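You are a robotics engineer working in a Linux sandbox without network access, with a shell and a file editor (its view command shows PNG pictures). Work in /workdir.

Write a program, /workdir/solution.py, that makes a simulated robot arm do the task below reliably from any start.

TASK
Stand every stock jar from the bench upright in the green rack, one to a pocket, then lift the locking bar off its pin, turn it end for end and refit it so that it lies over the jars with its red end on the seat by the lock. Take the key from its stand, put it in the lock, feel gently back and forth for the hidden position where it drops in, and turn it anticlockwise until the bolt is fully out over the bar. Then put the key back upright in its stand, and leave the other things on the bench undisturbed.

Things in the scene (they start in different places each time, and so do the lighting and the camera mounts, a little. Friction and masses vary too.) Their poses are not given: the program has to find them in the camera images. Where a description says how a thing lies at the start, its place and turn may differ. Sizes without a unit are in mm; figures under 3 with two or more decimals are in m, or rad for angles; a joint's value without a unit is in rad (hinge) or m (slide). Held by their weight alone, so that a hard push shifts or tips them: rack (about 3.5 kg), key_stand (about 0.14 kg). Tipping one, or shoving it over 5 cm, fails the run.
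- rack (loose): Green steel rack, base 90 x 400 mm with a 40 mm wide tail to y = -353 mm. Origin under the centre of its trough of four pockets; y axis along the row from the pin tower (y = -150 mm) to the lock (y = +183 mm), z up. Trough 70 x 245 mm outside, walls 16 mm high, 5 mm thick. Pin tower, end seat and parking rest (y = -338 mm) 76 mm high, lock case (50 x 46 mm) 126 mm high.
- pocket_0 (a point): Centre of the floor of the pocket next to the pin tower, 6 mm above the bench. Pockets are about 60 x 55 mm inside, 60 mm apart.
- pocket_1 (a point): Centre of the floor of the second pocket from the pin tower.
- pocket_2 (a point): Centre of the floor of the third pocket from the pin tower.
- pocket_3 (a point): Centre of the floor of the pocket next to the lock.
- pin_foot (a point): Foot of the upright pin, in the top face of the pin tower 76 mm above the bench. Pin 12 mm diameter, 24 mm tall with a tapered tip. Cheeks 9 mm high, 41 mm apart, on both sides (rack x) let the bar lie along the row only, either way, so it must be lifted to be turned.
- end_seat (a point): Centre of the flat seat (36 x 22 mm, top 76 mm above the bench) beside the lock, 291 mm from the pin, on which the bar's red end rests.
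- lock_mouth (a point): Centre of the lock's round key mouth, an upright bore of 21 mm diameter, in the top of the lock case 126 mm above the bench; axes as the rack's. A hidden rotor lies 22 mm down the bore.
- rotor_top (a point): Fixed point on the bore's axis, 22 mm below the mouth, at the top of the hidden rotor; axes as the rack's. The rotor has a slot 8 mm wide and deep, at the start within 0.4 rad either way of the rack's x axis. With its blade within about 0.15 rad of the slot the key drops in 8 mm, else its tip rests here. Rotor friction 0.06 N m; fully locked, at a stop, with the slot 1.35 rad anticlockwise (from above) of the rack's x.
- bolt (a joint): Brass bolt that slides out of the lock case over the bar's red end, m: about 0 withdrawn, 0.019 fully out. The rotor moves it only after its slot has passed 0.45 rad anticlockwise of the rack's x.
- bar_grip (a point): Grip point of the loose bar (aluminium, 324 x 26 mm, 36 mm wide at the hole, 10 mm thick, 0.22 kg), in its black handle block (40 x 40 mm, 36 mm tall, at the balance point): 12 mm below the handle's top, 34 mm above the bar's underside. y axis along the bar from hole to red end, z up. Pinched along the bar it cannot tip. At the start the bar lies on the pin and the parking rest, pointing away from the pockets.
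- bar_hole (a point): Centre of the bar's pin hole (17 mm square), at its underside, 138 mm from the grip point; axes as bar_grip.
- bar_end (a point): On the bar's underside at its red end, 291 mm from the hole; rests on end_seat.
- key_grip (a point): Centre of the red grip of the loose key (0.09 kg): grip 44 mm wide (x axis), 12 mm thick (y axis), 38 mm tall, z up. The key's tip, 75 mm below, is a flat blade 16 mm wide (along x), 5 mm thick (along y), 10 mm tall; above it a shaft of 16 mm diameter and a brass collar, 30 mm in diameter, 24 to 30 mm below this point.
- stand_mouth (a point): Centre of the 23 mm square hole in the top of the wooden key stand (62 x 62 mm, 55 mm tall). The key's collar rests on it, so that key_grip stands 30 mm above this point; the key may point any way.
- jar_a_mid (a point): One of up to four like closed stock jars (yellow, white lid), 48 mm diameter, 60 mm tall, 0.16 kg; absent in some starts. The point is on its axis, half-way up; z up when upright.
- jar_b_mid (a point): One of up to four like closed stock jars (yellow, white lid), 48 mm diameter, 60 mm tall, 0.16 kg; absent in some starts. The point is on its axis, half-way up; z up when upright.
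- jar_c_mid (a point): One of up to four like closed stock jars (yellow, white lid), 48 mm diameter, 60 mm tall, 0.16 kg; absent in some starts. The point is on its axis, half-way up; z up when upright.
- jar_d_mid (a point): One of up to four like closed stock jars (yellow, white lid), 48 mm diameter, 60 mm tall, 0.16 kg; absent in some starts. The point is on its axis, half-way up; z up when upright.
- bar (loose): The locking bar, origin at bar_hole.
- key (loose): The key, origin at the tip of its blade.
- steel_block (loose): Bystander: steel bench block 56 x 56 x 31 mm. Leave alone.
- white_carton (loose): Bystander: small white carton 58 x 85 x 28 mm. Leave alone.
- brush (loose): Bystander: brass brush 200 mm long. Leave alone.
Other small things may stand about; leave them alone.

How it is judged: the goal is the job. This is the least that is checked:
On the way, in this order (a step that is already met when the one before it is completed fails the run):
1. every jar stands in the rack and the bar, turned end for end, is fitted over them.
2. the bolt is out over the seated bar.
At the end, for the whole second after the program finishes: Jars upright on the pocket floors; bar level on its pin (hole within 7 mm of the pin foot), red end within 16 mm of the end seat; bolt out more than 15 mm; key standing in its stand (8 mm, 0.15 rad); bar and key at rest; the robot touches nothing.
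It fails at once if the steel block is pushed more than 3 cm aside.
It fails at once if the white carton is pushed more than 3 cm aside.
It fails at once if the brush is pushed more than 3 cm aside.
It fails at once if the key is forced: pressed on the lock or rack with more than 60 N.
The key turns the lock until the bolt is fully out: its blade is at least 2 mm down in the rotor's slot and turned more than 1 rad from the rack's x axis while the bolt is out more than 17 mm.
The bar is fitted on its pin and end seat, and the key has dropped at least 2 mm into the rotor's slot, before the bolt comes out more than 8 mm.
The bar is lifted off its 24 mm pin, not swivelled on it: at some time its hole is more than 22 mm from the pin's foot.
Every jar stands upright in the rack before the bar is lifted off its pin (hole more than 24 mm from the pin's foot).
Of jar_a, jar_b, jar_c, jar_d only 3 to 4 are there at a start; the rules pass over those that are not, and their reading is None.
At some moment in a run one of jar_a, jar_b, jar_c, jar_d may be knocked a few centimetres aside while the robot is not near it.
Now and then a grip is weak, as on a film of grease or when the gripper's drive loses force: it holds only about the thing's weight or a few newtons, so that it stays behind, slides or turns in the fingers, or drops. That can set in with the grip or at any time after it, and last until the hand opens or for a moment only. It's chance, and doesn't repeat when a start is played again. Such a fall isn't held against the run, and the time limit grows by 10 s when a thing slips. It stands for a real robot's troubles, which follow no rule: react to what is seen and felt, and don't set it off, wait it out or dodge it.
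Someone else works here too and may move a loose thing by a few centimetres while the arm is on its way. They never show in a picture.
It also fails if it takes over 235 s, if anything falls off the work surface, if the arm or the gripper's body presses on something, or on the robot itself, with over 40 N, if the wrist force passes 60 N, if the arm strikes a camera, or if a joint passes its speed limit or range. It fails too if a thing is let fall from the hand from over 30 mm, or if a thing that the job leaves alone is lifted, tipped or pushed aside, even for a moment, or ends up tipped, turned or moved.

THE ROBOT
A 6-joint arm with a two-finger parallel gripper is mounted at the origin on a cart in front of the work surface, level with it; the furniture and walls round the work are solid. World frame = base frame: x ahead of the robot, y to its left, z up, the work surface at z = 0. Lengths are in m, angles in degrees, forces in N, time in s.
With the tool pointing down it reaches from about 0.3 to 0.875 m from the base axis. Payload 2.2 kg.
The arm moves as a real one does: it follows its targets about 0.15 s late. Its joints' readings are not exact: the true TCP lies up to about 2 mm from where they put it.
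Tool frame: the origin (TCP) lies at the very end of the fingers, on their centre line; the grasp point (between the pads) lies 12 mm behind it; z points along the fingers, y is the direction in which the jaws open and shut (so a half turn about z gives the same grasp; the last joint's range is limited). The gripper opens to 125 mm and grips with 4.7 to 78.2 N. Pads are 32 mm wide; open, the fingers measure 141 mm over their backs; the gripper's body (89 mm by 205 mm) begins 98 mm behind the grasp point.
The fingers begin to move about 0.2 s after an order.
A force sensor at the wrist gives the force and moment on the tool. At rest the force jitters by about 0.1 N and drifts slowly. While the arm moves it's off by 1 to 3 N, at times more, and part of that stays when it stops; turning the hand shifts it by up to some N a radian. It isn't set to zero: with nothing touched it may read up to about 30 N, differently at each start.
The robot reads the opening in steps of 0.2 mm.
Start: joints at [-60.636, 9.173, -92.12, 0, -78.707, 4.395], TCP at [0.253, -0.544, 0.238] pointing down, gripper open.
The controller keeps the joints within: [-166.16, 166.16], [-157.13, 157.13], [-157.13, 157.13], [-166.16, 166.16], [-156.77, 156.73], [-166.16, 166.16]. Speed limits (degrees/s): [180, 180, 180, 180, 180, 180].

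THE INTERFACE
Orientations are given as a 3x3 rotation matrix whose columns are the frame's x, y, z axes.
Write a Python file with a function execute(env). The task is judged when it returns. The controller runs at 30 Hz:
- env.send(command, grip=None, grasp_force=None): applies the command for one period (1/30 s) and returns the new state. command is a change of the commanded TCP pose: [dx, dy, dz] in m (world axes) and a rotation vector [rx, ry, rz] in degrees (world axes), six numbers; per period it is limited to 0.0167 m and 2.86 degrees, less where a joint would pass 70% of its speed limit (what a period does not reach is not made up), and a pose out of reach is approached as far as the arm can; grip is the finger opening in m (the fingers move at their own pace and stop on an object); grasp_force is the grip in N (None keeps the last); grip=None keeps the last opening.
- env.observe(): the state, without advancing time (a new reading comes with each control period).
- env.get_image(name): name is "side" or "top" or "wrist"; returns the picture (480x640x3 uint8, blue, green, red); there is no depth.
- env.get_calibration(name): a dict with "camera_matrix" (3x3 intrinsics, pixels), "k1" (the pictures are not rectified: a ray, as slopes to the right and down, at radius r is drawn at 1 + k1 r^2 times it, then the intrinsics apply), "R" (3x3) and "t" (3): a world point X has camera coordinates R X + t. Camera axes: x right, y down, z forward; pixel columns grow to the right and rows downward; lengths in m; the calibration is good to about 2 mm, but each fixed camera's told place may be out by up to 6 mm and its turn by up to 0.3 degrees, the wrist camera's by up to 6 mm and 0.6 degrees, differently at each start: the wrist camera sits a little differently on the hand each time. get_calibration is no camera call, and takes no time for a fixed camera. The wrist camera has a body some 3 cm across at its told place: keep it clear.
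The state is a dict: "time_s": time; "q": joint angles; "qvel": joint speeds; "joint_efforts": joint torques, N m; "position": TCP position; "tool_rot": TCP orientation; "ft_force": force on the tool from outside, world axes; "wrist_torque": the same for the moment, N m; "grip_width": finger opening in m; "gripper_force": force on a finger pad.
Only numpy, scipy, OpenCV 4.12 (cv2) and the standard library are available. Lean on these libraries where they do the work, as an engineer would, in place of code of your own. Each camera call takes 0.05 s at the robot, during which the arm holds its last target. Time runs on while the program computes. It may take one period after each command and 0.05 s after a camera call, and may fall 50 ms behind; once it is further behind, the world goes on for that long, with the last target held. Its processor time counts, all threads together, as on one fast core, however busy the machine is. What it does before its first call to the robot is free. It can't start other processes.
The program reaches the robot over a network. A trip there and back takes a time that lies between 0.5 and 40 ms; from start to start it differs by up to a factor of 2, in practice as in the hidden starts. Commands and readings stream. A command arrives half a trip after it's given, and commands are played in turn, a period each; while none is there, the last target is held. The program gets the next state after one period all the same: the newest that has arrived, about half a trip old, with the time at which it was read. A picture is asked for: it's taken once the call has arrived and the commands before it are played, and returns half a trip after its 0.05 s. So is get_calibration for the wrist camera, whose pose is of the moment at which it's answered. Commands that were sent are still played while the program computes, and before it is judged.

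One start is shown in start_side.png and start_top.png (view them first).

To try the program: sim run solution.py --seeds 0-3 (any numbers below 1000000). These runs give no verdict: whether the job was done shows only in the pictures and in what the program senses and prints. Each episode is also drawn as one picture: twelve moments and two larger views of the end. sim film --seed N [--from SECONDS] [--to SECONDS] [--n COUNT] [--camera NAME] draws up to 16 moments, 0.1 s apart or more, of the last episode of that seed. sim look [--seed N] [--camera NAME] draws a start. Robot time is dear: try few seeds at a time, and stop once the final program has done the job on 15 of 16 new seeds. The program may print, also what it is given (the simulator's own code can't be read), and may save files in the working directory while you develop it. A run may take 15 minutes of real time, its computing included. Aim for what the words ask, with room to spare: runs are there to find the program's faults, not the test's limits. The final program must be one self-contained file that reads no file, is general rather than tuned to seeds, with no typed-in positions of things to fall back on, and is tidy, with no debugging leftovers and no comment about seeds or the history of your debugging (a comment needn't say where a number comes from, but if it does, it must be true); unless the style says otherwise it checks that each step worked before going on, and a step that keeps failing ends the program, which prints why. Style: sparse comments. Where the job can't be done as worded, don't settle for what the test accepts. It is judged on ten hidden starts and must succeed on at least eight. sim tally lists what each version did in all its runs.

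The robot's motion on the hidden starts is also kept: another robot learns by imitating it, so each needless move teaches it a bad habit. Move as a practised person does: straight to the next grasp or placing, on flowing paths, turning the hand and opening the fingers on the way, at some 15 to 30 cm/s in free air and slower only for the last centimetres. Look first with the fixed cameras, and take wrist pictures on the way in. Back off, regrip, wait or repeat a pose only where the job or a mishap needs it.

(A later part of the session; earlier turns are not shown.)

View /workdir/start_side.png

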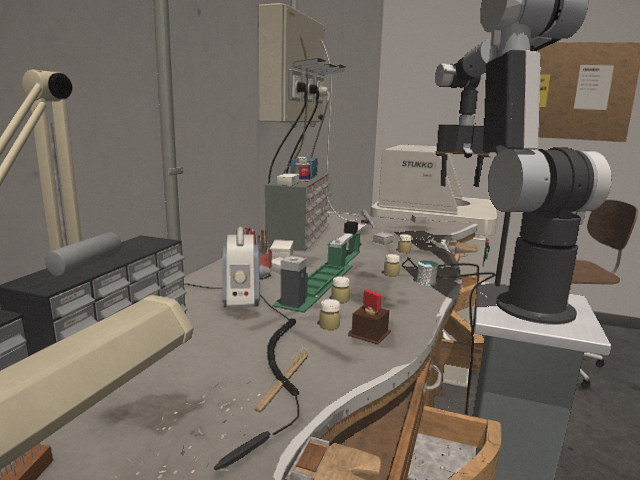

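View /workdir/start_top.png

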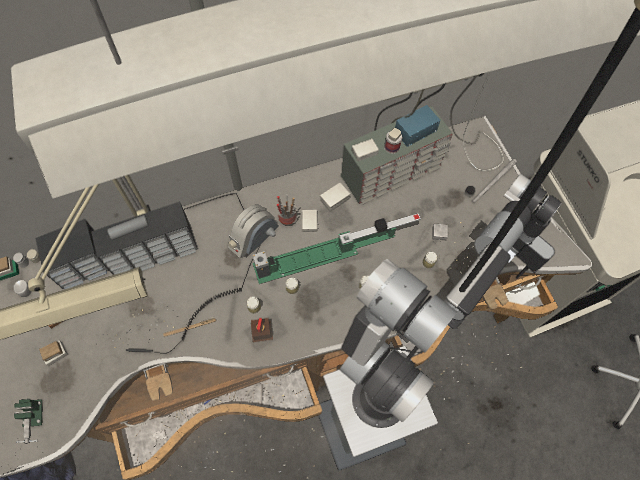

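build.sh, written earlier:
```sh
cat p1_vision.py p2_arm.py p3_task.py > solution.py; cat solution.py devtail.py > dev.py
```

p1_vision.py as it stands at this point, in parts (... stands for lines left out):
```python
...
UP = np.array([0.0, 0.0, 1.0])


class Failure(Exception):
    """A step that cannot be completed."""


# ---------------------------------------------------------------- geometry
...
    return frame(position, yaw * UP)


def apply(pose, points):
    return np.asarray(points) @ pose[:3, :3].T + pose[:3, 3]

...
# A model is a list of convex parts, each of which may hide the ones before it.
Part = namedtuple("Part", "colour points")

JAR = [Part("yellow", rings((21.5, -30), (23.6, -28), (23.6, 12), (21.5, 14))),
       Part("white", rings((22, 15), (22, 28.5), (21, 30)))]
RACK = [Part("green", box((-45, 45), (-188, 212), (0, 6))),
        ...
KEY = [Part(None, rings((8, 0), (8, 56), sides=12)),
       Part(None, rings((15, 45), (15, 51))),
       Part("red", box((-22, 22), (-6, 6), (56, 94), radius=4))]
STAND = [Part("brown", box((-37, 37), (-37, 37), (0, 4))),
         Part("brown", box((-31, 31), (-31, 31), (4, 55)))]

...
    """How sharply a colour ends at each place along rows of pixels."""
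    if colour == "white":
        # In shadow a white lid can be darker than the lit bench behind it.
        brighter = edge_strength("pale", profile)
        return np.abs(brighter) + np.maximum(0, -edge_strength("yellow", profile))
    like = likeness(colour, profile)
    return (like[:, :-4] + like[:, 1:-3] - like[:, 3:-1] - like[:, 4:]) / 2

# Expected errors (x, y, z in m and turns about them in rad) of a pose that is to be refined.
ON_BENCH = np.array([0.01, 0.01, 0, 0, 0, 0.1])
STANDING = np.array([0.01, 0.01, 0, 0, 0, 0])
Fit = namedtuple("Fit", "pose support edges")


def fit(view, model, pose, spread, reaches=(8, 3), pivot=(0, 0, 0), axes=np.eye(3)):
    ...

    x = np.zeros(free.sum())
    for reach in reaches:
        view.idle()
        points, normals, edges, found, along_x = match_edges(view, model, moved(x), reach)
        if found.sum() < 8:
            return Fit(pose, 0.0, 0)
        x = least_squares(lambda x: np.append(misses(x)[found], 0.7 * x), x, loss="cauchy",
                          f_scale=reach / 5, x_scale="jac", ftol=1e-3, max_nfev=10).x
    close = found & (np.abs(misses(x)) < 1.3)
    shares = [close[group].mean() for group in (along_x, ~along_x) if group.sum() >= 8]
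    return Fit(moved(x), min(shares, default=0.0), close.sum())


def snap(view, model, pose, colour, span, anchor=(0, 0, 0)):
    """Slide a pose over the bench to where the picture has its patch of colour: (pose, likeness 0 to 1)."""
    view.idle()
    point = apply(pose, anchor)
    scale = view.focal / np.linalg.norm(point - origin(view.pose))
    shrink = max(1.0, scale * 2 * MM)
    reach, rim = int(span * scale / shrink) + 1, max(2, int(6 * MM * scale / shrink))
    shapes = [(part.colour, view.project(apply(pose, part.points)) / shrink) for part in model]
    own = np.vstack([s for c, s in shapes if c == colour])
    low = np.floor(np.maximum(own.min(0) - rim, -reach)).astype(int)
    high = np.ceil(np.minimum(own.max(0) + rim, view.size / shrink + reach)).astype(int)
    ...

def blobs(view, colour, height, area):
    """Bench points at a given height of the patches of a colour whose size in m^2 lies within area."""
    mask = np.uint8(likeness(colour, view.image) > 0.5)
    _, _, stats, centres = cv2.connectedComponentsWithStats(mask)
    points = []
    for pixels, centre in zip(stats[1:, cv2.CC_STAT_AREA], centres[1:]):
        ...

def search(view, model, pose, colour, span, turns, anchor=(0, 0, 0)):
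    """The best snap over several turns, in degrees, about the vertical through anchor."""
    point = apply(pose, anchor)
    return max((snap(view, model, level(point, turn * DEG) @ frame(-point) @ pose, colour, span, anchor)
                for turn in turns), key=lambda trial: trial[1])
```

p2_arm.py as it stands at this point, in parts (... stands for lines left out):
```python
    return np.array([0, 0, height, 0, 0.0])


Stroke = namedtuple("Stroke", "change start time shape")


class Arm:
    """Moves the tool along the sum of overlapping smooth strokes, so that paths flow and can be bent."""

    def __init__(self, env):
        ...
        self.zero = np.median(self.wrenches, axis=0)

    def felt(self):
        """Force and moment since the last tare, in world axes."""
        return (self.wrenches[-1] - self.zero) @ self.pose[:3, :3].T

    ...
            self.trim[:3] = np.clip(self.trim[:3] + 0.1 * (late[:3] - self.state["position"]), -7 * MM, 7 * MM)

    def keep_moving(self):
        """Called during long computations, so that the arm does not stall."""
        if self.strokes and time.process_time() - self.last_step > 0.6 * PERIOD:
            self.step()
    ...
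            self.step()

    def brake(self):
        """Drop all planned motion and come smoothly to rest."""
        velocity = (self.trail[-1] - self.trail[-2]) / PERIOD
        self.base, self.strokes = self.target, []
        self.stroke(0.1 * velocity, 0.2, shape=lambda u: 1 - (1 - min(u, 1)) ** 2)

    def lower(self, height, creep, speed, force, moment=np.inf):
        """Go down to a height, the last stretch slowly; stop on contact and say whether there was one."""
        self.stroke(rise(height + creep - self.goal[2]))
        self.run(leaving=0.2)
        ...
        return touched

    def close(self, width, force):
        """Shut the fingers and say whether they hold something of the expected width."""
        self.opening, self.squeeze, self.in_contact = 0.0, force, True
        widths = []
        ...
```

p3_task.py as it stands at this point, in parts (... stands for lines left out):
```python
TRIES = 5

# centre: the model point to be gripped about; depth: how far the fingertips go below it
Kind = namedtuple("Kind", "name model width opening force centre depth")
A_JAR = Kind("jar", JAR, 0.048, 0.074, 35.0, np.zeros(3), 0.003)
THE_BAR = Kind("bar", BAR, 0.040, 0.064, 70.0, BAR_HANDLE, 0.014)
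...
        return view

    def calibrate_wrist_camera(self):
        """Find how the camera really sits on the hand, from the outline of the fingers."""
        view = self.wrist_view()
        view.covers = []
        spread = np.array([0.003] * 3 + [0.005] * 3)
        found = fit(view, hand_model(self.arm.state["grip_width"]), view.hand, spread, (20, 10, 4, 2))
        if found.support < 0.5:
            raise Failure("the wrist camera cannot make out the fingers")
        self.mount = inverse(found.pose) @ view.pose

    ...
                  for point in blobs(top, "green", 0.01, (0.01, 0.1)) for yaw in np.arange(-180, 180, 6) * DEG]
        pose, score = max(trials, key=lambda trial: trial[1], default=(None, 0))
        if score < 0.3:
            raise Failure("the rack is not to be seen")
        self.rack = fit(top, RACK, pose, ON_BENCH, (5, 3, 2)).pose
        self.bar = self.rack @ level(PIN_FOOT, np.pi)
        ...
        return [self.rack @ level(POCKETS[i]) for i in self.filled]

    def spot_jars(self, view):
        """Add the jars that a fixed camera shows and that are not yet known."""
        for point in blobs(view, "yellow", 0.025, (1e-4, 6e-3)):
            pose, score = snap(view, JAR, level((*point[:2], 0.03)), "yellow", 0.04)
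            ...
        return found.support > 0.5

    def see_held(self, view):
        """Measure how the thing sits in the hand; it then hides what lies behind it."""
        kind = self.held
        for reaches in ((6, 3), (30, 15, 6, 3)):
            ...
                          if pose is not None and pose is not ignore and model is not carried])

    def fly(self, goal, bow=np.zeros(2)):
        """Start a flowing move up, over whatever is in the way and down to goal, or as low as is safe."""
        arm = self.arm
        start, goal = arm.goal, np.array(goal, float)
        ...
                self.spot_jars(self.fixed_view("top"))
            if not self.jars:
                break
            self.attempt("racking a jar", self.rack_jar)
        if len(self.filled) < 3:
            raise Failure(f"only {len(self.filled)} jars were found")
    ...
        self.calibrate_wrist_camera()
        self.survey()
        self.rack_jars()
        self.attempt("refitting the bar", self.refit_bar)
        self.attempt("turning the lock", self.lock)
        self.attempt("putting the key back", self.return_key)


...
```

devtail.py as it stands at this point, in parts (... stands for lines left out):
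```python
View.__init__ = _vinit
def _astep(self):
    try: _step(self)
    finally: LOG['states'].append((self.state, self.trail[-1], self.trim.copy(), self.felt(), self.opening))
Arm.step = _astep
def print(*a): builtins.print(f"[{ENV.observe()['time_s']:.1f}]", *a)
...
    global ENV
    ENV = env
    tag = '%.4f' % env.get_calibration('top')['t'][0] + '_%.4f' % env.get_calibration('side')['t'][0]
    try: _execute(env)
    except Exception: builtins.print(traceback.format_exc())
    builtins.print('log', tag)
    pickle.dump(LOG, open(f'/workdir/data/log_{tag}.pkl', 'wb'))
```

```bash
cd /workdir; python3 - <<'E'
s=open('p1_vision.py').read()
s=s.replace('''class Failure(Exception):
    """A step that cannot be completed."""
''','''class Mishap(Exception):
    """Something went wrong that another try may mend."""


class Failure(Exception):
    """A step that cannot be completed."""
''')
s=s.replace('(23.6, 12), (21.5, 14))','(23.6, 9), (21.5, 12))')
s=s.replace('''        brighter = edge_strength("pale", profile)
        return np.abs(brighter) + np.maximum(0, -edge_strength("yellow", profile))''','''        tinted = np.maximum(0, -np.minimum(edge_strength("yellow", profile), edge_strength("green", profile)))
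        return np.sqrt(np.abs(edge_strength("pale", profile)) + tinted)''')
s=s.replace('''STAND = [Part("brown"''','''LYING_KEY = [Part("white", rings((8, 10), (8, 44), sides=12)), Part("brass", KEY[1].points), KEY[2]]
STAND = [Part("brown"''')
s=s.replace('''STANDING = np.array([0.01, 0.01, 0, 0, 0, 0])
''','''STANDING = np.array([0.01, 0.01, 0, 0, 0, 0])
ANYHOW = np.array([0.01, 0.01, 0.01, 0.15, 0.15, 0.15])
''')
s=s.replace('''def snap(''','''def plainest(simple, free):
    """Prefer the simple explanation of a picture unless the free one is clearly better."""
    return free if free.edges > 1.12 * simple.edges + 2 or free.support > simple.support + 0.25 else simple


def snap(''')
s=s.replace('''def apply(pose''','''def turned(pose, anchor, rotvec):
    """A pose turned, by a rotation vector in the outer frame, about one of its own points."""
    point = apply(pose, anchor)
    return frame(point, rotvec) @ frame(-point) @ pose


def apply(pose''')
s=s.replace('''    point = apply(pose, anchor)
    return max((snap(view, model, level(point, turn * DEG) @ frame(-point) @ pose, colour, span, anchor)
                for turn in turns), key=lambda trial: trial[1])''','''    return max((snap(view, model, turned(pose, anchor, turn * DEG * UP), colour, span, anchor) for turn in turns),
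               key=lambda trial: trial[1])


def best_fit(view, model, guesses, anchor=(0, 0, 0)):
    """The best free fit from several guesses, for a thing that has been dropped."""
    fits = [fit(view, model, guess, ANYHOW, (12, 7, 4, 3), anchor) for guess in guesses]
    return max(fits, key=lambda found: found.edges * found.support, default=Fit(None, 0.0, 0))''')
s=s.replace('''    mask = np.uint8(likeness(colour, view.image) > 0.5)
''','''    view.idle()
    if colour == "dark":
        mask = cv2.morphologyEx(np.uint8(view.image.max(2) < 48), cv2.MORPH_OPEN, np.ones((17, 17)))
        for hull in view.covers:
            cv2.fillPoly(mask, [np.int32(view.pixels(hull))], 0)
    else:
        mask = np.uint8(likeness(colour, view.image) > 0.5)
''')
open('p1_vision.py','w').write(s)
E
cat > p2_arm.py <<'E'


# ---------------------------------------------------------------- arm

PERIOD = 1 / 30
EXPOSURE = 0.05
LAG = 0.15
SPEED = 0.22
TURN_RATE = 50 * DEG
FLIP = np.diag([1.0, -1.0, -1.0, 1.0])
ACROSS = (0, 1, 3, 4)


def hand_pose(place):
    """The tool's pose at a place: x, y, z, yaw, and pitch about the jaw axis."""
    return level(place[:3], place[3]) @ FLIP @ frame(rotvec=(0, place[4], 0))


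def tool_pose(state):
    pose = np.eye(4)
    pose[:3, :3], pose[:3, 3] = state["tool_rot"], state["position"]
    return pose


def wrist_allows(point, yaw):
    """Whether the last joint is well within its range; the arm's plane passes 46 mm beside the base axis."""
    base = np.arctan2(point[1], point[0]) + np.arcsin(0.046 / np.hypot(point[0], point[1]))
    return abs(base - yaw) < 145 * DEG


def nearest_yaw(point, yaw, preferred):
    """Of the two equal grips at yaw, the allowed one that is nearer to preferred."""
    options = [y for y in wrap(yaw, np.pi) + np.pi * np.arange(-1, 2) if wrist_allows(point, y)]
    return min(options, key=lambda y: abs(y - preferred))


def ease(u):
    u = np.clip(u, 0, 1)
    return u * u * (3 - 2 * u)


def swell(u):
    return np.sin(np.pi * np.clip(u, 0, 1)) ** 2


def duration(change):
    distance, turn = np.linalg.norm(change[:3]), np.linalg.norm(change[3:])
    return max(distance / SPEED + min(0.3, 2.5 * distance ** 0.5), turn / TURN_RATE + 0.2)


def rise(height):
    return np.array([0, 0, height, 0, 0.0])


def size(change):
    """One length for a sideways move and turn together."""
    return np.linalg.norm(change * (1, 1, 0, 0.1, 0.1), axis=-1)


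Stroke = namedtuple("Stroke", "change start time shape")


class Arm:
    """Moves the tool along the sum of overlapping smooth strokes, so that paths flow and can be bent."""

    def __init__(self, env):
        self.env = env
        self.state = env.observe()
        self.base = np.array([*self.state["position"], heading(self.pose), 0.0])
        self.sent = [self.base] * 10
        self.strokes = []
        self.clock = 0.0
        self.bias, self.bias_weight = np.zeros(5), 0.0
        self.opening, self.squeeze = self.state["grip_width"], 40.0
        self.held_width = None
        self.in_contact = False
        self.last_step = time.process_time()
        self.wrenches = [self.wrench()]
        self.tare()

    @property
    def pose(self):
        return tool_pose(self.state)

    @property
    def height(self):
        return self.state["position"][2]

    @property
    def target(self):
        return self.base + sum(s.change * s.shape((self.clock - s.start) / s.time) for s in self.strokes)

    @property
    def goal(self):
        return self.base + sum(s.change * s.shape(1.0) for s in self.strokes)

    def remaining(self, axes=range(5)):
        return max([s.start + s.time - self.clock for s in self.strokes if s.change[list(axes)].any()], default=0.0)

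    def wrench(self):
        return np.array([self.state["ft_force"], self.state["wrist_torque"]]) @ self.pose[:3, :3]

    def tare(self):
        self.zero = np.median(self.wrenches, axis=0)

    def felt(self):
        """Force and moment since the last tare, in world axes."""
        return (self.wrenches[-1] - self.zero) @ self.pose[:3, :3].T

    def step(self):
        self.clock += PERIOD
        self.base = self.base + sum(s.change * s.shape(1.0) for s in self.strokes if s.start + s.time <= self.clock)
        self.strokes = [s for s in self.strokes if s.start + s.time > self.clock]
        last = self.sent[-1]
        change = self.target - self.bias - last
        change /= max(1, np.linalg.norm(change[:3]) / 0.016, np.linalg.norm(change[3:]) / (2.8 * DEG))
        turn = Rotation.from_matrix(hand_pose(last + change)[:3, :3] @ hand_pose(last)[:3, :3].T)
        self.state = self.env.send([*change[:3], *turn.as_rotvec(degrees=True)],
                                   grip=self.opening, grasp_force=self.squeeze)
        self.last_step = time.process_time()
        self.sent = self.sent[1:] + [last + change]
        self.wrenches = self.wrenches[-5:] + [self.wrench()]
        if self.held_width and self.state["grip_width"] < 0.6 * self.held_width:
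            self.held_width = None
            raise Mishap("it slipped from the fingers")
        if not self.in_contact:
            self.learn_bias()
            if np.linalg.norm(self.wrenches[-1][0] - self.wrenches[0][0]) > 15:
                self.wrenches = self.wrenches[-1:]
                raise Mishap("the hand bumped into something")

    def learn_bias(self):
        """Average the gap between commands and readings, trusting it most when the arm is slow."""
        if self.clock > 0.8:
            weight = 1 / (1 + (np.linalg.norm(np.ptp(self.sent, axis=0)[:3]) / 0.01) ** 2)
            self.bias_weight = min(self.bias_weight + weight, 40)
            gap = self.state["position"] - (self.sent[-5][:3] + self.sent[-6][:3]) / 2
            self.bias[:3] += (gap - self.bias[:3]) * weight / (self.bias_weight + 0.3)

    def keep_moving(self):
        """Called during long computations, so that the arm does not stall."""
        if self.strokes and time.process_time() - self.last_step > 0.6 * PERIOD:
            self.step()

    def picture(self, camera):
        """Take a picture without losing pace: (image, the tool's pose when it was taken)."""
        if self.strokes:
            self.clock += EXPOSURE / 2
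            self.step()
            self.clock += EXPOSURE / 2
        before = self.env.observe()
        image = self.env.get_image(camera)
        after = self.env.observe()
        share = 1 - EXPOSURE / max(after["time_s"] - before["time_s"], EXPOSURE)
        moved = inverse(tool_pose(before)) @ tool_pose(after)
        turn = Rotation.from_matrix(moved[:3, :3]).as_rotvec()
        return image, tool_pose(before) @ frame(share * origin(moved), share * turn)

    def stroke(self, change, seconds=None, delay=0.0, shape=ease):
        self.strokes.append(Stroke(change, self.clock + delay, seconds or duration(change), shape))

    def run(self, leaving=0.0, axes=range(5)):
        while self.remaining(axes) > leaving:
            self.step()

    def wait(self, seconds):
        for _ in range(round(seconds / PERIOD)):
            self.step()

    def brake(self):
        """Drop all planned motion and come smoothly to rest."""
        velocity = (self.sent[-1] - self.sent[-4]) / (3 * PERIOD)
        self.base, self.strokes = self.target, []
        self.stroke(0.1 * velocity, 0.2, shape=lambda u: 1 - (1 - min(u, 1)) ** 2)

    def stop_here(self):
        self.base, self.strokes = np.array([*self.state["position"], *self.target[3:]]), []

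    def lower(self, height, creep=0.0, speed=0.025, force=4.0):
        """Go down to a height, the last stretch slowly; stop on contact and say whether there was one."""
        self.tare()
        self.in_contact = True
        self.stroke(rise(min(0, height + creep - self.goal[2])))
        touched = False
        while not touched and self.remaining() > 0.15:
            self.step()
            touched = self.felt()[0, 2] > 8
        for tick in range(int((creep / speed + LAG) / PERIOD) + 3 if creep else 0):
            if touched:
                break
            self.base = self.base - rise(np.clip(self.goal[2] - height, 0, speed * PERIOD * min(1, (tick + 1) / 4)))
            self.step()
            touched = self.felt()[0, 2] > (force if tick > 8 else 8)
        if touched:
            self.base, self.strokes = self.goal, []
            self.base[2] = self.height
        return touched

    def close(self, width, force):
        """Shut the fingers and say whether they hold something of the expected width."""
        self.opening, self.squeeze = 0.0, force
        widths = [self.state["grip_width"]]
        while len(widths) < 45:
            self.step()
            widths.append(self.state["grip_width"])
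            firm = self.state["gripper_force"] > 0.7 * force and np.ptp(widths[-2:]) < 0.5 * MM
            if firm or (len(widths) > 15 and np.ptp(widths[-5:]) < 0.3 * MM):
                break
        self.in_contact = False
        if abs(widths[-1] - width) < 4 * MM:
            self.held_width = widths[-1]
        return self.held_width is not None

    def release(self, opening):
        self.held_width, self.opening, self.in_contact = None, opening, True
        start = self.state["grip_width"]
        for _ in range(30):
            self.step()
            if self.state["grip_width"] > min(start + 2 * MM, opening - MM):
                break
        self.wrenches, self.in_contact = self.wrenches[-1:], False
E
cat > p3_task.py <<'E'


# ---------------------------------------------------------------- the scene

POCKETS = [np.array([0, y, 0.036]) for y in (-0.09, -0.03, 0.03, 0.09)]
PIN_FOOT = np.array([0, -0.150, 0.076])
ROTOR_TOP = np.array([0, 0.183, 0.104])
SLOT_DEPTH = 0.008
ROTOR_STOP = 1.35
BAR_HANDLE = np.array([0, 0.138, 0.028])
BAR_MARK = np.array([0, 0.289, 0.010])
KEY_GRIP = np.array([0, 0, 0.075])
KEY_IN_STAND = np.array([0, 0, 0.010])
ORIGIN = np.zeros(3)


def corners(model):
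    return np.vstack([part.points for part in model])


def surface_points(model):
    """A grid of points over the top and bottom of each part, to stand for the model as an obstacle."""
    grids = []
    for part in model:
        low, high = part.points.min(0), part.points.max(0)
        xs, ys = [np.linspace(low[i], high[i], int((high[i] - low[i]) / 0.02) + 2) for i in (0, 1)]
        grids.append(list(itertools.product(xs, ys, (low[2], high[2]))))
    return np.vstack(grids)


class Scene:
    """Where things are believed to be, and the looks that correct it."""

    def __init__(self, top, side):
        trials = [snap(top, RACK, level((*point[:2], 0), yaw), "green", 0.12)
                  for point in blobs(top, "green", 0.01, (0.01, 0.1)) for yaw in np.arange(-180, 180, 6) * DEG]
        pose, score = max(trials, key=lambda trial: trial[1], default=(None, 0))
        if score < 0.3:
            raise Failure("the rack is not to be seen")
        self.rack = fit(top, RACK, pose, ON_BENCH, (5, 3, 2)).pose
        self.bar = self.rack @ level(PIN_FOOT, np.pi)
        self.key = self.stand = None
        self.jars, self.racked = [], {}
        if not (self.spot_key(top) or self.spot_key(side)):
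            raise Failure("the key is not to be seen")
        self.spot_jars(top)
        self.spot_jars(side)

    def racked_jars(self):
        return [self.rack @ pose for pose in self.racked.values()]

    def obstacles(self, without):
        things = [(RACK, self.rack), (BAR, self.bar), (KEY, self.key), (STAND, self.stand)]
        things += [(JAR, jar) for jar in self.jars + self.racked_jars()]
        return np.vstack([apply(pose, surface_points(model)) for model, pose in things
                          if pose is not None and pose is not without])

    def spot_key(self, view):
        """Look all over a fixed camera's picture for a red grip that stands on a brown block."""
        best = 0.25
        for point in blobs(view, "red", 0.085, (2e-4, 3e-3)):
            key, red = search(view, KEY, level((*point[:2], 0.01)), "red", 0.015, range(0, 180, 15), KEY_GRIP)
            stand, brown = search(view, STAND, level((*key[:2, 3], 0)), "brown", 0.01, (0, 30, 60), 0.03 * UP)
            if min(red, brown) > best:
                best, self.key, self.stand = min(red, brown), key, stand
        return self.key is not None

    def spot_jars(self, view):
        """Add the jars that a fixed camera shows and that are not yet known."""
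        for point in blobs(view, "yellow", 0.025, (1e-4, 6e-3)):
            pose, score = snap(view, JAR, level((*point[:2], 0.03)), "yellow", 0.04)
            if score > 0.35:
                pose = fit(view, JAR, pose, STANDING, (3, 2)).pose
                if all(apart(origin(pose), origin(jar)) > 0.055 for jar in self.jars + self.racked_jars()):
                    self.jars.append(pose)

    def fit_jar(self, view, pose, reaches):
        if lean(pose) > 0.05:
            return fit(view, JAR, pose, ANYHOW, reaches)
        x, y, _ = apply(inverse(self.rack), origin(pose))
        height = POCKETS[0][2] if abs(x) < 0.03 and abs(y) < 0.12 else 0.03
        return fit(view, JAR, level((*pose[:2, 3], height)), STANDING, reaches)

    def see_jars(self, view):
        """Bring the jars up to date with a wrist picture; those that stand in a pocket count as racked."""
        seen, unseen = [], []
        for jar in self.jars:
            found = self.fit_jar(view, jar, (10, 5, 3))
            if found.support > 0.55 and found.edges > 30:
                seen.append(found.pose)
            elif view.shows(apply(jar, corners(JAR))).mean() < 0.8:
                unseen.append(jar)
        for point in blobs(view, "yellow", 0.025, (1e-4, 6e-3)):
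            if all(apart(point, origin(jar)) > 0.035 for jar in seen + self.racked_jars()):
                pose, score = snap(view, JAR, level((*point[:2], 0.03)), "yellow", 0.03)
                found = self.fit_jar(view, pose, (8, 5, 3))
                if found.support < 0.6 and score > 0.3 and view.shows(point + rings((30, 0))).mean() > 0.8:
                    found = plainest(found, self.fallen_jar(view, point))
                if found.support > 0.55 and found.edges > 30:
                    seen.append(found.pose)
        self.jars = []
        for jar in seen + unseen:
            if all(apart(origin(jar), origin(other)) > 0.04 for other in self.jars + self.racked_jars()):
                local = inverse(self.rack) @ jar
                pocket = min(range(len(POCKETS)), key=lambda i: apart(POCKETS[i], origin(local)))
                if lean(jar) < 0.06 and np.all(np.abs(origin(local) - POCKETS[pocket]) < (0.008, 0.005, 0.004)):
                    self.racked[pocket] = local
                else:
                    self.jars.append(jar)

    @staticmethod
    def fallen_jar(view, point):
        guesses = []
        for tilt, height in ((90, 0.024), (75, 0.04), (30, 0.042)):
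            pose = frame((*point[:2], height), (tilt * DEG, 0, 0))
            for turns in (range(0, 180, 30), range(180, 360, 30)):
                guesses.append(search(view, JAR, pose, "yellow", 0.03, turns)[0])
        return best_fit(view, JAR, guesses)

    def see_rack(self, view):
        """Racked jars are fitted along with the rack, as they show its place along the row from close by."""
        covers = list(view.covers)
        for jar in self.jars:
            view.cover(JAR, jar)
        if self.bar is not None:
            view.cover(BAR, self.bar)
        found = fit(view, RACK, self.rack, ON_BENCH / 3, (10, 3))
        view.covers = covers
        if found.support < 0.5:
            pose, _ = search(view, RACK, self.rack, "green", 0.06, range(-12, 13, 3))
            found = fit(view, RACK, pose, ON_BENCH, (12, 6, 3))
        if found.support < 0.5:
            return False
        if self.bar is not None and apart(origin(self.bar), apply(self.rack, PIN_FOOT)) < 0.01:
            self.bar = found.pose @ inverse(self.rack) @ self.bar
        self.rack = found.pose
        return True

    def see_bar(self, view):
        found = plainest(fit(view, BAR, self.bar, ON_BENCH / 2, (10, 5, 3), BAR_HANDLE),
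                         fit(view, BAR, self.bar, ANYHOW / 2, (10, 5, 3), BAR_HANDLE))
        if found.support < 0.5:
            found = best_fit(view, BAR, self.bar_guesses(view), BAR_HANDLE)
        if found.support > 0.5:
            self.bar = found.pose
        return found.support > 0.5

    @staticmethod
    def bar_guesses(view):
        """Poses of the bar that put its handle and its red mark on patches of those colours."""
        span = np.linalg.norm(BAR_MARK - BAR_HANDLE)
        slope = np.arcsin((BAR_MARK - BAR_HANDLE)[2] / span)
        guesses = []
        for handle, mark in itertools.product(blobs(view, "dark", 0.07, (6e-4, 6e-3)),
                                              blobs(view, "red", 0.05, (1e-4, 8e-4))):
            for handle_height, mark_height in itertools.product((0.03, 0.055, 0.08, 0.105), (0.01, 0.05, 0.086)):
                a = view.on_plane(view.project(handle), handle_height)
                way = view.on_plane(view.project(mark), mark_height) - a
                if abs(np.linalg.norm(way) - span) < 0.015:
                    pitch = np.arcsin(way[2] / np.linalg.norm(way)) - slope
                    guesses.append(level(a, np.arctan2(-way[0], way[1])) @ frame(rotvec=(pitch, 0, 0))
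                                   @ frame(-BAR_HANDLE))
        return guesses

    def bar_is_fitted(self):
        local = inverse(self.rack) @ self.bar
        hole, mark = origin(local) - PIN_FOOT, apply(local, BAR_MARK) - BAR_MARK - PIN_FOOT
        return np.all(np.abs(hole) < (0.005, 0.005, 0.007)) and np.all(np.abs(mark) < (0.008, 0.005, 0.007))

    def key_in_lock(self):
        return lean(self.key) < 0.3 and np.linalg.norm(origin(self.key) - apply(self.rack, ROTOR_TOP)) < 0.015

    def key_in_stand(self):
        return lean(self.key) < 0.1 and np.linalg.norm(origin(self.key) - apply(self.stand, KEY_IN_STAND)) < 0.006

    def see_key(self, view):
        upright = lean(self.key) < 0.05
        found = fit(view, KEY if upright else LYING_KEY, self.key, ON_BENCH if upright else ANYHOW, (8, 3), KEY_GRIP)
        if upright and found.support < 0.8:
            pose, _ = search(view, KEY, self.key, "red", 0.07, range(-90, 90, 15), KEY_GRIP)
            found = fit(view, KEY, pose, ON_BENCH, (8, 4, 3), KEY_GRIP)
        if found.support > (0.8 if upright else 0.55):
            self.key = found.pose
            return True
        return self.find_key(view)

    def find_key(self, view):
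        """Seek a dropped key: standing in the stand or in the lock, or else lying about."""
        for seat in (apply(self.stand, KEY_IN_STAND), apply(self.rack, ROTOR_TOP),
                     apply(self.rack, ROTOR_TOP - SLOT_DEPTH * UP)):
            pose, _ = search(view, KEY, level(seat), "red", 0.006, range(0, 180, 15), KEY_GRIP)
            found = plainest(fit(view, KEY, pose, ON_BENCH, (8, 4, 3), KEY_GRIP), best_fit(view, KEY, [pose], KEY_GRIP))
            if found.support > 0.8 and found.edges > 30 and apart(origin(found.pose), seat) < 0.015:
                self.key = found.pose
                return True
        guesses = []
        for point in blobs(view, "red", 0.015, (9e-4, 3e-3)):
            flat = frame(point, (np.pi / 2, 0, 0)) @ frame(-KEY_GRIP)
            pose, score = search(view, KEY, flat, "red", 0.012, range(0, 180, 10), KEY_GRIP)
            if score > 0.5:
                guesses += [turned(pose, KEY_GRIP, turn * DEG * UP) for turn in range(0, 360, 90)]
        found = best_fit(view, LYING_KEY, guesses, KEY_GRIP)
        if found.support > 0.55:
            self.key = found.pose
        return found.support > 0.55

    def see_stand(self, view):
        found = fit(view, STAND, self.stand, ON_BENCH, (8, 3))
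        if found.support < 0.65:
            pose, _ = search(view, STAND, self.stand, "brown", 0.07, range(-45, 45, 10), 0.03 * UP)
            found = fit(view, STAND, pose, ON_BENCH, (10, 5, 3))
        if found.support > 0.5:
            self.stand = found.pose
        return found.support > 0.5


# ---------------------------------------------------------------- the job

TRIES = 8
LOW_THINGS = 0.075
STEEP = 12 * DEG
NUDGES = np.array([(0, 0), (0, 0), (1, 0), (-1, 0), (0, 1), (0, -1)]) * 2 * MM

# centre: the model point that is gripped; depth: how far the fingertips go past it
Grip = namedtuple("Grip", "model width opening force centre depth")
JAR_GRIP = Grip(JAR, 0.047, 0.074, 35.0, ORIGIN, 0.003)
BAR_GRIP = Grip(BAR, 0.040, 0.064, 70.0, BAR_HANDLE, 0.014)
KEY_FLAT_GRIP = Grip(KEY, 0.012, 0.034, 50.0, KEY_GRIP, 0.015)
KEY_EDGE_GRIP = Grip(LYING_KEY, 0.044, 0.066, 50.0, KEY_GRIP, 0.010)

# In the hand a thing is only a little off centre, unless it has slid along the pads or turned between them.
OFF_CENTRE = np.array([0.003, 0.0003, 0, 0, 0, 0.002])
SLIPPED = np.array([0.006, 0.0003, 0.008, 0, 0.15, 0.002])


def hand_boxes(opening):
    """Fingers, jaw slides, gripper body and camera, in the tool frame."""
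    half = opening / MM / 2
    return [box((-16, 16), (-half - 11, half + 11), (-80, 0)),
            box((-20, 20), (-half - 50, half + 50), (-110, -80)),
            box((-45, 45), (-103, 103), (-200, -110)),
            box((50, 95), (-15, 30), (-225, -183))]


def needed_height(place, solids, obstacles, margin):
    """The lowest tool height at a place at which solids, given in the tool frame, clear obstacles and bench."""
    local = apply(inverse(level((*place[:2], 0), place[3])), obstacles)
    pitched = hand_pose([0, 0, 0, 0, place[4]])
    height = 0.0
    for solid in solids:
        points = apply(pitched, solid)
        low, high = points.min(0), points.max(0)
        under = np.all((local[:, :2] > low[:2] - margin) & (local[:, :2] < high[:2] + margin), axis=1)
        height = max(height, local[under, 2].max(initial=0) - low[2])
    return height


class Job:
    def __init__(self, env):
        self.arm = Arm(env)
        self.calibrations = {name: env.get_calibration(name) for name in ("top", "side", "wrist")}
        self.mount = inverse(self.arm.pose) @ self.told_pose("wrist")
        self.grip, self.in_hand = None, None
        self.blocked = 0
        self.calibrate_wrist_camera()
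        self.scene = Scene(self.fixed_view("top"), self.fixed_view("side"))
        self.jars_due = 3
        self.free_spots = []
        self.stand_yaw = heading(self.scene.rack)
        self.slot_moved = False

    def run(self):
        while self.jars_left():
            self.attempt("racking a jar", self.rack_jar)
        self.attempt("refitting the bar", self.refit_bar)
        self.attempt("turning the lock", self.lock)
        self.attempt("putting the key back", self.return_key)
        self.arm.run()

    def attempt(self, what, action):
        self.blocked, trouble = 0, None
        for _ in range(TRIES):
            try:
                if trouble:
                    self.recover()
                return action()
            except Mishap as mishap:
                trouble = mishap
                print(f"{what}: {trouble}")
        raise Failure(f"{what} failed {TRIES} times; in the end, {trouble}")

    def recover(self):
        """Stop, draw back a little, and note roughly where a lost thing should be sought."""
        arm, scene, grip = self.arm, self.scene, self.grip
        arm.brake()
        if grip is None or arm.held_width:
            arm.stroke(rise(0.02), delay=0.1)
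            arm.in_contact = True
            arm.run(0.1)
            arm.in_contact = False
            return
        last_seen = arm.pose @ self.in_hand
        arm.run()
        if arm.state["grip_width"] > 4 * MM:
            arm.lower(0.02, arm.height - 0.02, 0.05)
        self.let_go(0.03)
        if grip is JAR_GRIP:
            scene.jars.append(level((*last_seen[:2, 3], 0.03)))
        elif grip is BAR_GRIP:
            scene.bar = level((*last_seen[:2, 3], PIN_FOOT[2]), heading(last_seen))
        else:
            scene.key = level((*last_seen[:2, 3], KEY_IN_STAND[2]), heading(last_seen))
        arm.run()
        self.look_round({id(JAR): self.found_jars, id(BAR): scene.see_bar}.get(id(grip.model), scene.find_key))

    def look_round(self, look):
        """Look from where the hand is and, if that does not do, from higher up and from either side."""
        arm = self.arm
        x, y, _, yaw, _ = arm.goal
        for offset in ((0, 0), (0, 0.15), (0, -0.15), (-0.12, 0)):
            if look(self.wrist_view()):
                return
            self.fly(np.array([x + offset[0], y + offset[1], 0.27, yaw, 0]))
            arm.run()
        if not look(self.wrist_view()):
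            raise Failure("a thing that was dropped or moved cannot be found")

    # ---- seeing

    def told_pose(self, name):
        pose = np.eye(4)
        pose[:3, :3], pose[:3, 3] = self.calibrations[name]["R"], self.calibrations[name]["t"]
        return inverse(pose)

    def fixed_view(self, name):
        return View(self.arm.picture(name)[0], self.calibrations[name], self.told_pose(name), idle=self.arm.keep_moving)

    def wrist_view(self):
        image, hand = self.arm.picture("wrist")
        view = View(image, self.calibrations["wrist"], hand @ self.mount, hand, self.arm.keep_moving)
        view.cover(hand_model(self.arm.state["grip_width"]), hand)
        if self.grip:
            self.see_held(view)
        return view

    def calibrate_wrist_camera(self):
        """Find how the camera really sits on the hand, from the outline of the fingers."""
        view = self.wrist_view()
        view.covers = []
        spread = np.array([0.003] * 3 + [0.005] * 3)
        found = fit(view, hand_model(self.arm.state["grip_width"]), view.hand, spread, (20, 10, 4, 2))
        if found.support < 0.5:
            raise Failure("the wrist camera cannot make out the fingers")
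        self.mount = inverse(found.pose) @ view.pose

    def see_held(self, view):
        """Measure how the thing sits in the hand; it then hides what lies behind it."""
        model, centre, axes = self.grip.model, self.grip.centre, view.hand[:3, :3]
        pose = view.hand @ self.in_hand
        found = plainest(fit(view, model, pose, OFF_CENTRE, (6, 3), centre, axes),
                         fit(view, model, pose, SLIPPED, (12, 6, 3), centre, axes))
        if found.support < 0.55:
            for slide, turn in itertools.product((0.008, 0.022), (0, -0.4, 0.4)):
                guess = frame(slide * axes[:, 2]) @ turned(pose, centre, turn * axes[:, 1])
                found = plainest(found, fit(view, model, guess, SLIPPED, (16, 8, 3), centre, axes))
        if found.support > 0.55:
            self.in_hand = inverse(view.hand) @ found.pose
        view.cover(model, view.hand @ self.in_hand)

    # ---- moving

    def fly(self, goal, bow=(0, 0)):
        """Start a flowing move up, over whatever is in the way and down to goal, or as low as is safe."""
        arm = self.arm
        start, goal = arm.goal, goal.copy()
        solids = hand_boxes(max(arm.opening, arm.state["grip_width"]))
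        if self.grip:
            solids.append(apply(self.in_hand, corners(self.grip.model)))
        across, bow = (goal - start) * (1, 1, 0, 1, 1), np.array([*bow, 0, 0, 0])
        seconds = duration(across)
        u = np.linspace(0, 1, 25)
        path = start + np.outer(ease(u), across) + np.outer(swell(u), bow)
        away = np.minimum(size(path - start), size(path - goal))
        obstacles = self.scene.obstacles(None)
        need = np.array([max(needed_height(place, solids, obstacles, 0.005 + min(0.2 * gap, 0.008))
                             + 0.012 + min(0.5 * gap, 0.012),
                             needed_height(place, solids, obstacles[:0], 0) + min(1.5 * gap, LOW_THINGS))
                         for place, gap in zip(path, away)])
        goal[2] = max(goal[2], need[-1])
        need[size(path - start) < MM] = 0
        top = max(need.max(), start[2], goal[2] + min(0.02, 0.3 * size(across)))
        up, down = rise(top - start[2]), rise(goal[2] - top)

        def sinking_time(begin):
            return max(duration(down), seconds + 0.3 - begin)

        up_time = duration(up) * (1.25 if self.grip else 1)
        lead = next(t for t in np.linspace(0, up_time, 15)
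                    if np.all(start[2] + up[2] * ease((u * seconds + t) / up_time) > need - MM))
        begin = next(t for t in np.linspace(0, seconds, 25)
                     if np.all(top + down[2] * ease((u * seconds - t) / sinking_time(t)) > need - MM))
        lead = max(lead, 0.7 * arm.remaining([2]))
        arm.stroke(up, up_time)
        arm.stroke(across, seconds, lead)
        arm.stroke(bow, seconds, lead, swell)
        begin = max(begin, min(seconds, up_time - lead)) if up[2] else begin
        arm.stroke(down, sinking_time(begin), lead + begin)

    def approach(self, aim, hover, look, opening=None, bow=(0, 0)):
        """Fly towards hover above the place that aim() gives, bending the path by wrist pictures on the way in."""
        arm = self.arm
        drawing_up = arm.remaining([2])
        self.fly(aim() + rise(hover), bow)
        if opening:
            arm.wait(drawing_up)
            arm.opening = opening
        misses = 0
        for picture in range(10):
            arm.run(0.05 if picture else 0.55, ACROSS)
            if not look(self.wrist_view()):
                misses += 1
                if misses == 3:
                    break
                arm.run(0.0 if picture else 0.3)
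                continue
            goal = aim()
            change = (goal - arm.goal) * (1, 1, 0, 1, 1)
            left = arm.remaining(ACROSS)
            if size(change) > (0.045 if left > 0.2 else 0.012) or goal[2] + hover > arm.goal[2] + 4 * MM:
                arm.brake()
                self.fly(goal + rise(hover))
                continue
            arm.stroke(change, max(duration(change), left))
            if picture and size(change) < 3 * MM:
                return goal
        raise Mishap("the target is not to be seen where it was")

    def take(self, grip, locate, aim, look):
        """Grip the thing whose pose locate() gives, at the place that aim() gives."""
        arm = self.arm
        top = apply(locate(), corners(grip.model))[:, 2].max()
        goal = self.approach(aim, top + 0.015 - aim()[2], look, grip.opening)
        if arm.lower(goal[2]):
            raise Mishap("the fingers met something on the way down")
        if not arm.close(grip.width, grip.force):
            arm.release(grip.opening)
            raise Mishap("the fingers did not close on it properly")
        in_hand = inverse(arm.pose) @ locate()
        in_hand[1, 3] -= apply(in_hand, grip.centre)[1]
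        if grip is not JAR_GRIP:
            # The pads turn a flat-sided thing square to themselves.
            side = in_hand[:3, np.argmax(np.abs(in_hand[1, :3]))]
            in_hand = turned(in_hand, grip.centre, np.cross(side, (0, np.sign(side[1]), 0)))
        self.grip, self.in_hand = grip, in_hand

    def grip_place(self, grip, pose, yaw):
        """Where to grip a thing: along its axis or, if it lies on its side, slanted so that it can be stood up."""
        tilt = np.arctan2(-pose[:2, 2] @ (np.cos(yaw), np.sin(yaw)), pose[2, 2])
        obstacles = self.scene.obstacles(pose)
        options = []
        for pitch in [tilt] if abs(tilt) < 35 * DEG else np.sign(tilt) * np.array([45, 35, 25]) * DEG:
            place = np.array([0, 0, 0, yaw, pitch])
            place[:3] = apply(pose, grip.centre) + grip.depth * hand_pose(place)[:3, 2]
            place[2] = max(place[2], 0.003 + 0.016 * abs(np.sin(pitch)))
            overlap = needed_height(place, hand_boxes(grip.opening)[1:], obstacles, 0.005) - place[2]
            options.append((max(overlap, 0), place))
        return min(options, key=lambda option: option[0])[1]

    def holding_place(self, point, yaw):
        """The place at which the held thing stands upright with its origin at point."""
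        axis = self.in_hand[:3, 2]
        place = np.array([0, 0, 0, yaw, np.arctan2(axis[0], -axis[2])])
        place[:3] = point - origin(hand_pose(place) @ self.in_hand)
        return place

    def roomy_yaw(self, place_at, preferred, opening, without=None, widest=90):
        """The turn of the hand nearest to preferred that leaves room round it at place_at(yaw)."""
        obstacles, boxes = self.scene.obstacles(without), hand_boxes(opening)
        for margin in (0.012, 0.006, 0.0):
            for turn in sorted(range(-widest, widest + 1, 15), key=abs):
                place = place_at(preferred + turn * DEG)
                if wrist_allows(place, place[3]) and needed_height(place, boxes, obstacles, margin) < place[2] - 0.003:
                    return place[3]
        return nearest_yaw(place_at(preferred), preferred, preferred)

    def set_down(self, aim, hover, look, creep, speed, bow=(0, 0)):
        """Lower the held thing to the place that aim() gives and let go; returns the thing's pose."""
        arm = self.arm
        nudge = np.append(NUDGES[self.blocked % len(NUDGES)], np.zeros(3))
        goal = self.approach(lambda: aim() + nudge, hover, look, bow=bow)
        if arm.lower(goal[2] - 1.5 * MM, creep, speed) and arm.height > goal[2] + 3.5 * MM:
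            self.blocked += 1
            raise Mishap("it met something on the way down")
        pose = hand_pose(goal) @ self.in_hand
        self.let_go(0.06)
        arm.run(0.2)
        return pose

    def let_go(self, height):
        self.arm.release(self.grip.opening)
        self.grip = None
        self.arm.stroke(rise(height))

    # ---- jars

    def jars_left(self):
        scene = self.scene
        if len(scene.racked) == len(POCKETS):
            return False
        if not scene.jars:
            scene.spot_jars(self.fixed_view("side"))
            scene.spot_jars(self.fixed_view("top"))
        if not scene.jars and len(scene.racked) < self.jars_due:
            self.fly(np.array([*apply(scene.rack, (-0.15, 0, 0.27)), heading(scene.rack), 0]))
            self.arm.run()
            self.look_round(self.found_jars)
        return bool(scene.jars)

    def found_jars(self, view):
        self.scene.see_jars(view)
        return len(self.scene.jars) + len(self.scene.racked) >= self.jars_due

    def pocket_yaw(self):
        return nearest_yaw(origin(self.scene.rack), heading(self.scene.rack) + np.pi / 2, self.arm.goal[3])

    def take_jar(self):
        scene, hand_yaw, pocket_yaw = self.scene, self.arm.goal[3], self.pocket_yaw()
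        jar = min(scene.jars, key=lambda pose: apart(origin(pose), self.arm.goal))

        def look(view):
            nonlocal jar
            scene.see_jars(view)
            near = [pose for pose in scene.jars if apart(origin(pose), origin(jar)) < 0.08]
            jar = min(near, key=lambda pose: apart(origin(pose), origin(jar)), default=jar)
            return bool(near)

        def aim():
            if lean(jar) > 0.15:
                yaw = nearest_yaw(origin(jar), np.arctan2(jar[1, 2], jar[0, 2]), hand_yaw)
            else:
                point = origin(jar) - JAR_GRIP.depth * UP
                yaw = self.roomy_yaw(lambda y: np.array([*point, y, 0]), pocket_yaw, JAR_GRIP.opening, jar)
            return self.grip_place(JAR_GRIP, jar, yaw)

        self.take(JAR_GRIP, lambda: jar, aim, look)
        self.jars_due = min(len(POCKETS), max(self.jars_due, len(scene.jars) + len(scene.racked)))
        scene.jars = [pose for pose in scene.jars if pose is not jar]
        if lean(jar) < 0.05 and abs(apply(inverse(scene.rack), origin(jar))[0]) > 0.08:
            self.free_spots.append(origin(jar))

    def rack_jar(self):
        scene, arm = self.scene, self.arm
        if not self.grip:
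            if not scene.jars:
                return
            self.take_jar()
        if abs(self.holding_place(ORIGIN, 0)[4]) > STEEP:
            return self.stand_jar_up()
        free = [i for i in range(len(POCKETS)) if i not in scene.racked]
        clear = [i for i in free if all(apart(apply(scene.rack, POCKETS[i]), origin(j)) > 0.055 for j in scene.jars)]
        pocket = min(clear or free, key=lambda i: apart(apply(scene.rack, POCKETS[i]), arm.goal))

        def aim():
            place = self.holding_place(apply(scene.rack, POCKETS[pocket]), self.pocket_yaw())
            if abs(place[4]) > STEEP:
                raise Mishap("it has turned in the fingers")
            return place

        scene.jars.append(self.set_down(aim, 0.025, scene.see_rack, 0.008, 0.025))
        scene.see_jars(self.wrist_view())
        if pocket not in scene.racked:
            raise Mishap("it does not stand in its pocket")

    def stand_jar_up(self):
        """A jar that is held aslant is stood on the bench, where a jar stood before, to be gripped anew."""
        scene, arm = self.scene, self.arm
        spots = [s for s in self.free_spots if all(apart(s, origin(jar)) > 0.07 for jar in scene.jars)]
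        spot = min(spots, key=lambda s: apart(s, arm.goal), default=np.array([*arm.goal[:2], 0.03]))
        yaw = self.roomy_yaw(lambda y: self.holding_place(spot, y), arm.goal[3], JAR_GRIP.opening, widest=180)
        scene.jars.append(self.set_down(lambda: self.holding_place(spot, yaw), 0.025, lambda view: True, 0.012, 0.025))

    # ---- bar

    def refit_bar(self):
        scene, arm = self.scene, self.arm
        if not self.grip:
            if scene.bar_is_fitted():
                return
            hand_yaw = arm.goal[3]

            def look(view):
                scene.see_rack(view)
                return scene.see_bar(view)

            def grip_aim():
                yaw = nearest_yaw(apply(scene.bar, BAR_HANDLE), heading(scene.bar) + np.pi / 2, hand_yaw)
                return self.grip_place(BAR_GRIP, scene.bar, yaw)

            self.take(BAR_GRIP, lambda: scene.bar, grip_aim, look)
            scene.bar = None

        def aim():
            yaw = wrap(heading(scene.rack) - heading(FLIP @ self.in_hand))
            return self.holding_place(apply(scene.rack, PIN_FOOT), yaw)

        # The bar is swung over the bench that the jars have left, clear of whatever stands behind the rack.
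        outward = scene.rack[:2, 0] * np.sign(scene.rack[:2, 0] @ scene.rack[:2, 3])
        room = 0.08 + min(0, (arm.goal[:2] - scene.rack[:2, 3]) @ outward / 2)
        bow = -outward * max(room, 0) * min(1, abs(aim()[3] - arm.goal[3]) / 2)
        scene.bar = self.set_down(aim, 0.036, scene.see_rack, 0.029, 0.03, bow)
        self.look_round(scene.see_bar)
        if not scene.bar_is_fitted():
            raise Mishap("it does not lie on its pin and seat")

    # ---- key

    def take_key(self):
        scene = self.scene
        grip = KEY_FLAT_GRIP if abs(scene.key[2, 1]) < 0.7 else KEY_EDGE_GRIP
        in_lock = scene.key_in_lock()

        def look(view):
            if not scene.see_key(view):
                return False
            if lean(scene.key) < 0.05 and scene.key[2, 3] < 0.02:
                scene.stand = level((*scene.key[:2, 3], 0), heading(scene.stand))
            return True

        def aim():
            along = scene.key[:, 0 if grip is KEY_FLAT_GRIP else 2]
            preferred = heading(scene.rack) + (0.6 if in_lock else 0)
            return self.grip_place(grip, scene.key, nearest_yaw(origin(scene.key), np.arctan2(along[1], along[0]), preferred))

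        self.take(grip, lambda: scene.key, aim, look)
        if scene.key_in_stand():
            self.stand_yaw = self.arm.goal[3]
        scene.key = None

    def lock(self):
        scene, arm = self.scene, self.arm
        if not self.grip:
            self.take_key()
        if self.grip is KEY_EDGE_GRIP or abs(self.holding_place(ORIGIN, 0)[4]) > STEEP:
            self.return_key()
            self.take_key()
        tip = apply(scene.rack, ROTOR_TOP)
        if np.linalg.norm(origin(arm.pose @ self.in_hand) - tip) > 0.012:
            nudge = NUDGES[self.blocked % len(NUDGES)] / 2

            def aim():
                return self.holding_place(apply(scene.rack, ROTOR_TOP + (*nudge, 0)), heading(scene.rack) - 0.3)

            goal = self.approach(aim, 0.034, scene.see_rack)
            arm.run(0.1)
            if arm.lower(goal[2] + 0.004, 0.022, 0.03) and arm.height > goal[2] + 0.007:
                self.blocked += 1
                raise Mishap("the key missed the mouth")
        else:
            arm.tare()
        self.feel_and_turn()

    def feel_and_turn(self):
        """Rest the key lightly on the rotor, sweep it to and fro until it drops in, and turn it to the stop."""
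        scene, arm = self.scene, self.arm
        tip = origin(hand_pose(arm.goal) @ self.in_hand)
        angle = arm.goal[3] - heading(scene.rack)
        limits = (-0.5, ROTOR_STOP + 0.5 if self.slot_moved else 0.55)
        shifts = [MM * shift * scene.rack[:3, 1] for shift in (0, 0.8, -0.8, 1.6, -1.6)]
        shift, way, rate, rest, dropped = ORIGIN, 1, 0.0, None, False
        arm.in_contact = True
        while True:
            push, twist = arm.felt()
            depth = ROTOR_TOP[2] - origin(arm.pose @ self.in_hand)[2]
            if rest is None and (push[2] > 2 or depth > 0.006):
                rest = depth
            dropped = dropped or (rest is not None and depth > min(rest + 0.003, 0.006))
            if twist[2] < -0.2 or angle > ROTOR_STOP + 0.65:
                break
            if dropped:
                way, self.slot_moved = 1, True
            elif (way > 0 and angle > limits[1]) or (way < 0 and angle < limits[0]):
                way = -way
                shifts.pop(0)
                if not shifts:
                    self.blocked += 1
                    raise Mishap("the key did not drop into the slot")
            wanted = 0 if rest is None else way * (0.8 if dropped and angle < ROTOR_STOP + 0.1 else 0.35)
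            rate += np.clip(wanted - rate, -0.1, 0.1)
            angle += rate * PERIOD
            tip[2] += np.clip((push[2] - 3) * 0.004, -0.012, 0.02) * PERIOD
            tip[2] = max(tip[2], ROTOR_TOP[2] - SLOT_DEPTH - 0.006)
            if dropped:
                tip[:2] += 0.002 * PERIOD * (push[:2] - np.clip(push[:2], -3, 3))
            else:
                shift = shift + 0.15 * (shifts[0] - shift)
            arm.base = self.holding_place(tip + shift, heading(scene.rack) + angle)
            arm.step()
        reached = wrap(heading(arm.pose) - heading(scene.rack))
        print("lock: rest", rest, "depth", depth, "reached", reached, "sweeps", 6 - len(shifts), push, twist)
        arm.stroke(np.array([0, 0, 0, reached - 0.12 - angle, 0]), 0.3)
        arm.run(0.05)
        if twist[2] >= -0.2:
            scene.key = arm.pose @ self.in_hand
            self.let_go(0.04)
            raise Mishap("the rotor's stop was not felt")
        if reached < ROTOR_STOP + 0.1:
            raise Mishap(f"the key jammed at {reached:.2f} rad")
        arm.wrenches, arm.in_contact = arm.wrenches[-1:], False

    def return_key(self):
        scene = self.scene
        if not self.grip:
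            if scene.key_in_stand():
                return
            self.take_key()

        def place_at(yaw):
            return self.holding_place(apply(scene.stand, KEY_IN_STAND), yaw)

        yaw = self.stand_yaw
        if self.grip is KEY_EDGE_GRIP or abs(place_at(yaw)[4]) > STEEP:
            yaw = self.roomy_yaw(place_at, self.arm.goal[3], self.grip.opening, widest=180)
        pose = self.set_down(lambda: place_at(yaw), 0.057, scene.see_stand, 0.05, 0.04)
        scene.key = level(origin(pose), heading(pose))
        self.look_round(scene.see_key)
        if not scene.key_in_stand():
            raise Mishap("the key does not stand in its stand")


def execute(env):
    try:
        Job(env).run()
        print("done: jars racked, bar fitted, lock turned to its stop, key back in its stand")
    except (Failure, Mishap) as trouble:
        print("stopped:", trouble)
E
python3 - <<'E'
s=open('/workdir/devtail.py').read()
s=s.replace("self.trail[-1], self.trim.copy()","self.target, self.bias.copy()").replace("KEY=KEY,","KEY=KEY, LYING_KEY=LYING_KEY,")
s=s.replace('''    try: _execute(env)
''','''    try:
        _execute(env)
        j=JOB[0]; sc=j.scene; inv=inverse(sc.rack)
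        builtins.print('jars',{k:((origin(v)-POCKETS[k])*1000).round(1)[:2] for k,v in sc.racked.items()},'bar',None if sc.bar is None else ((origin(inv@sc.bar)-PIN_FOOT)*1000).round(1),'key',None if sc.key is None else (origin(inverse(sc.stand)@sc.key)*1000).round(1))
        if LOOK and not j.grip:
            j.fly(np.array([*apply(sc.rack,(-0.03,0.08,0.2)),heading(sc.rack),0])); j.arm.run(); j.arm.wait(.2); j.wrist_view()
''')
s+='''
LOOK=True
JOB=[]
_ji=Job.__init__
def _jinit(self,env):
    JOB[:]=[self]; _ji(self,env)
Job.__init__=_jinit
'''
open('/workdir/devtail.py','w').write(s)
E
sh build.sh; sim run dev.py --seeds 1-2
```

```text
seed 1: ran (48.58 s, 0.37 s of it while the program computed)
  peaks (forces smoothed over 0.04 s; joint_speed as a share of its limit): {'wrist_N': 7.15, 'joint_speed': 0.5}; upsets: ['jar_b knocked at 34.6 s']
  printed:
    [39.1] lock: rest 0.00022212519621138405 depth 0.007903624145735574 reached 1.7070645547782304 sweeps 1 [-3.3491 -3.3007  2.4393] [-0.0082 -0.8659 -0.2175]
    [45.0] done: jars racked, bar fitted, lock turned to its stop, key back in its stand
    jars {0: array([ 0.7, -0.5]), 1: array([ 0.8, -0.2]), 3: array([0.9, 0.5])} bar [ 0.3 -0.1  0. ] key [ 0.2  0.9 10. ]
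    log 0.2431_0.5619
seed 2: ran (44.98 s, 0.29 s of it while the program computed)
  peaks (forces smoothed over 0.04 s; joint_speed as a share of its limit): {'wrist_N': 9.53, 'joint_speed': 0.49}; upsets: ['jar_a was moved 19 mm at 4.9 s']
  printed:
    [36.1] lock: rest 0.006144792224864401 depth 0.010505788735430857 reached 1.6577528857697255 sweeps 1 [-3.908  -0.2454  2.2333] [ 0.1116 -0.6224 -0.2003]
    [41.6] done: jars racked, bar fitted, lock turned to its stop, key back in its stand
    jars {0: array([ 0.8, -0. ]), 2: array([0.7, 0.4]), 1: array([0.9, 0.4])} bar [ 0.6 -0.9  0. ] key [ 0.6 -1.2 10. ]
    log 0.2436_0.5961
seed 1 drawn, picture: /workdir/pics/film_17_1.png
seed 2 drawn, picture: /workdir/pics/film_17_2.png
2 run
```

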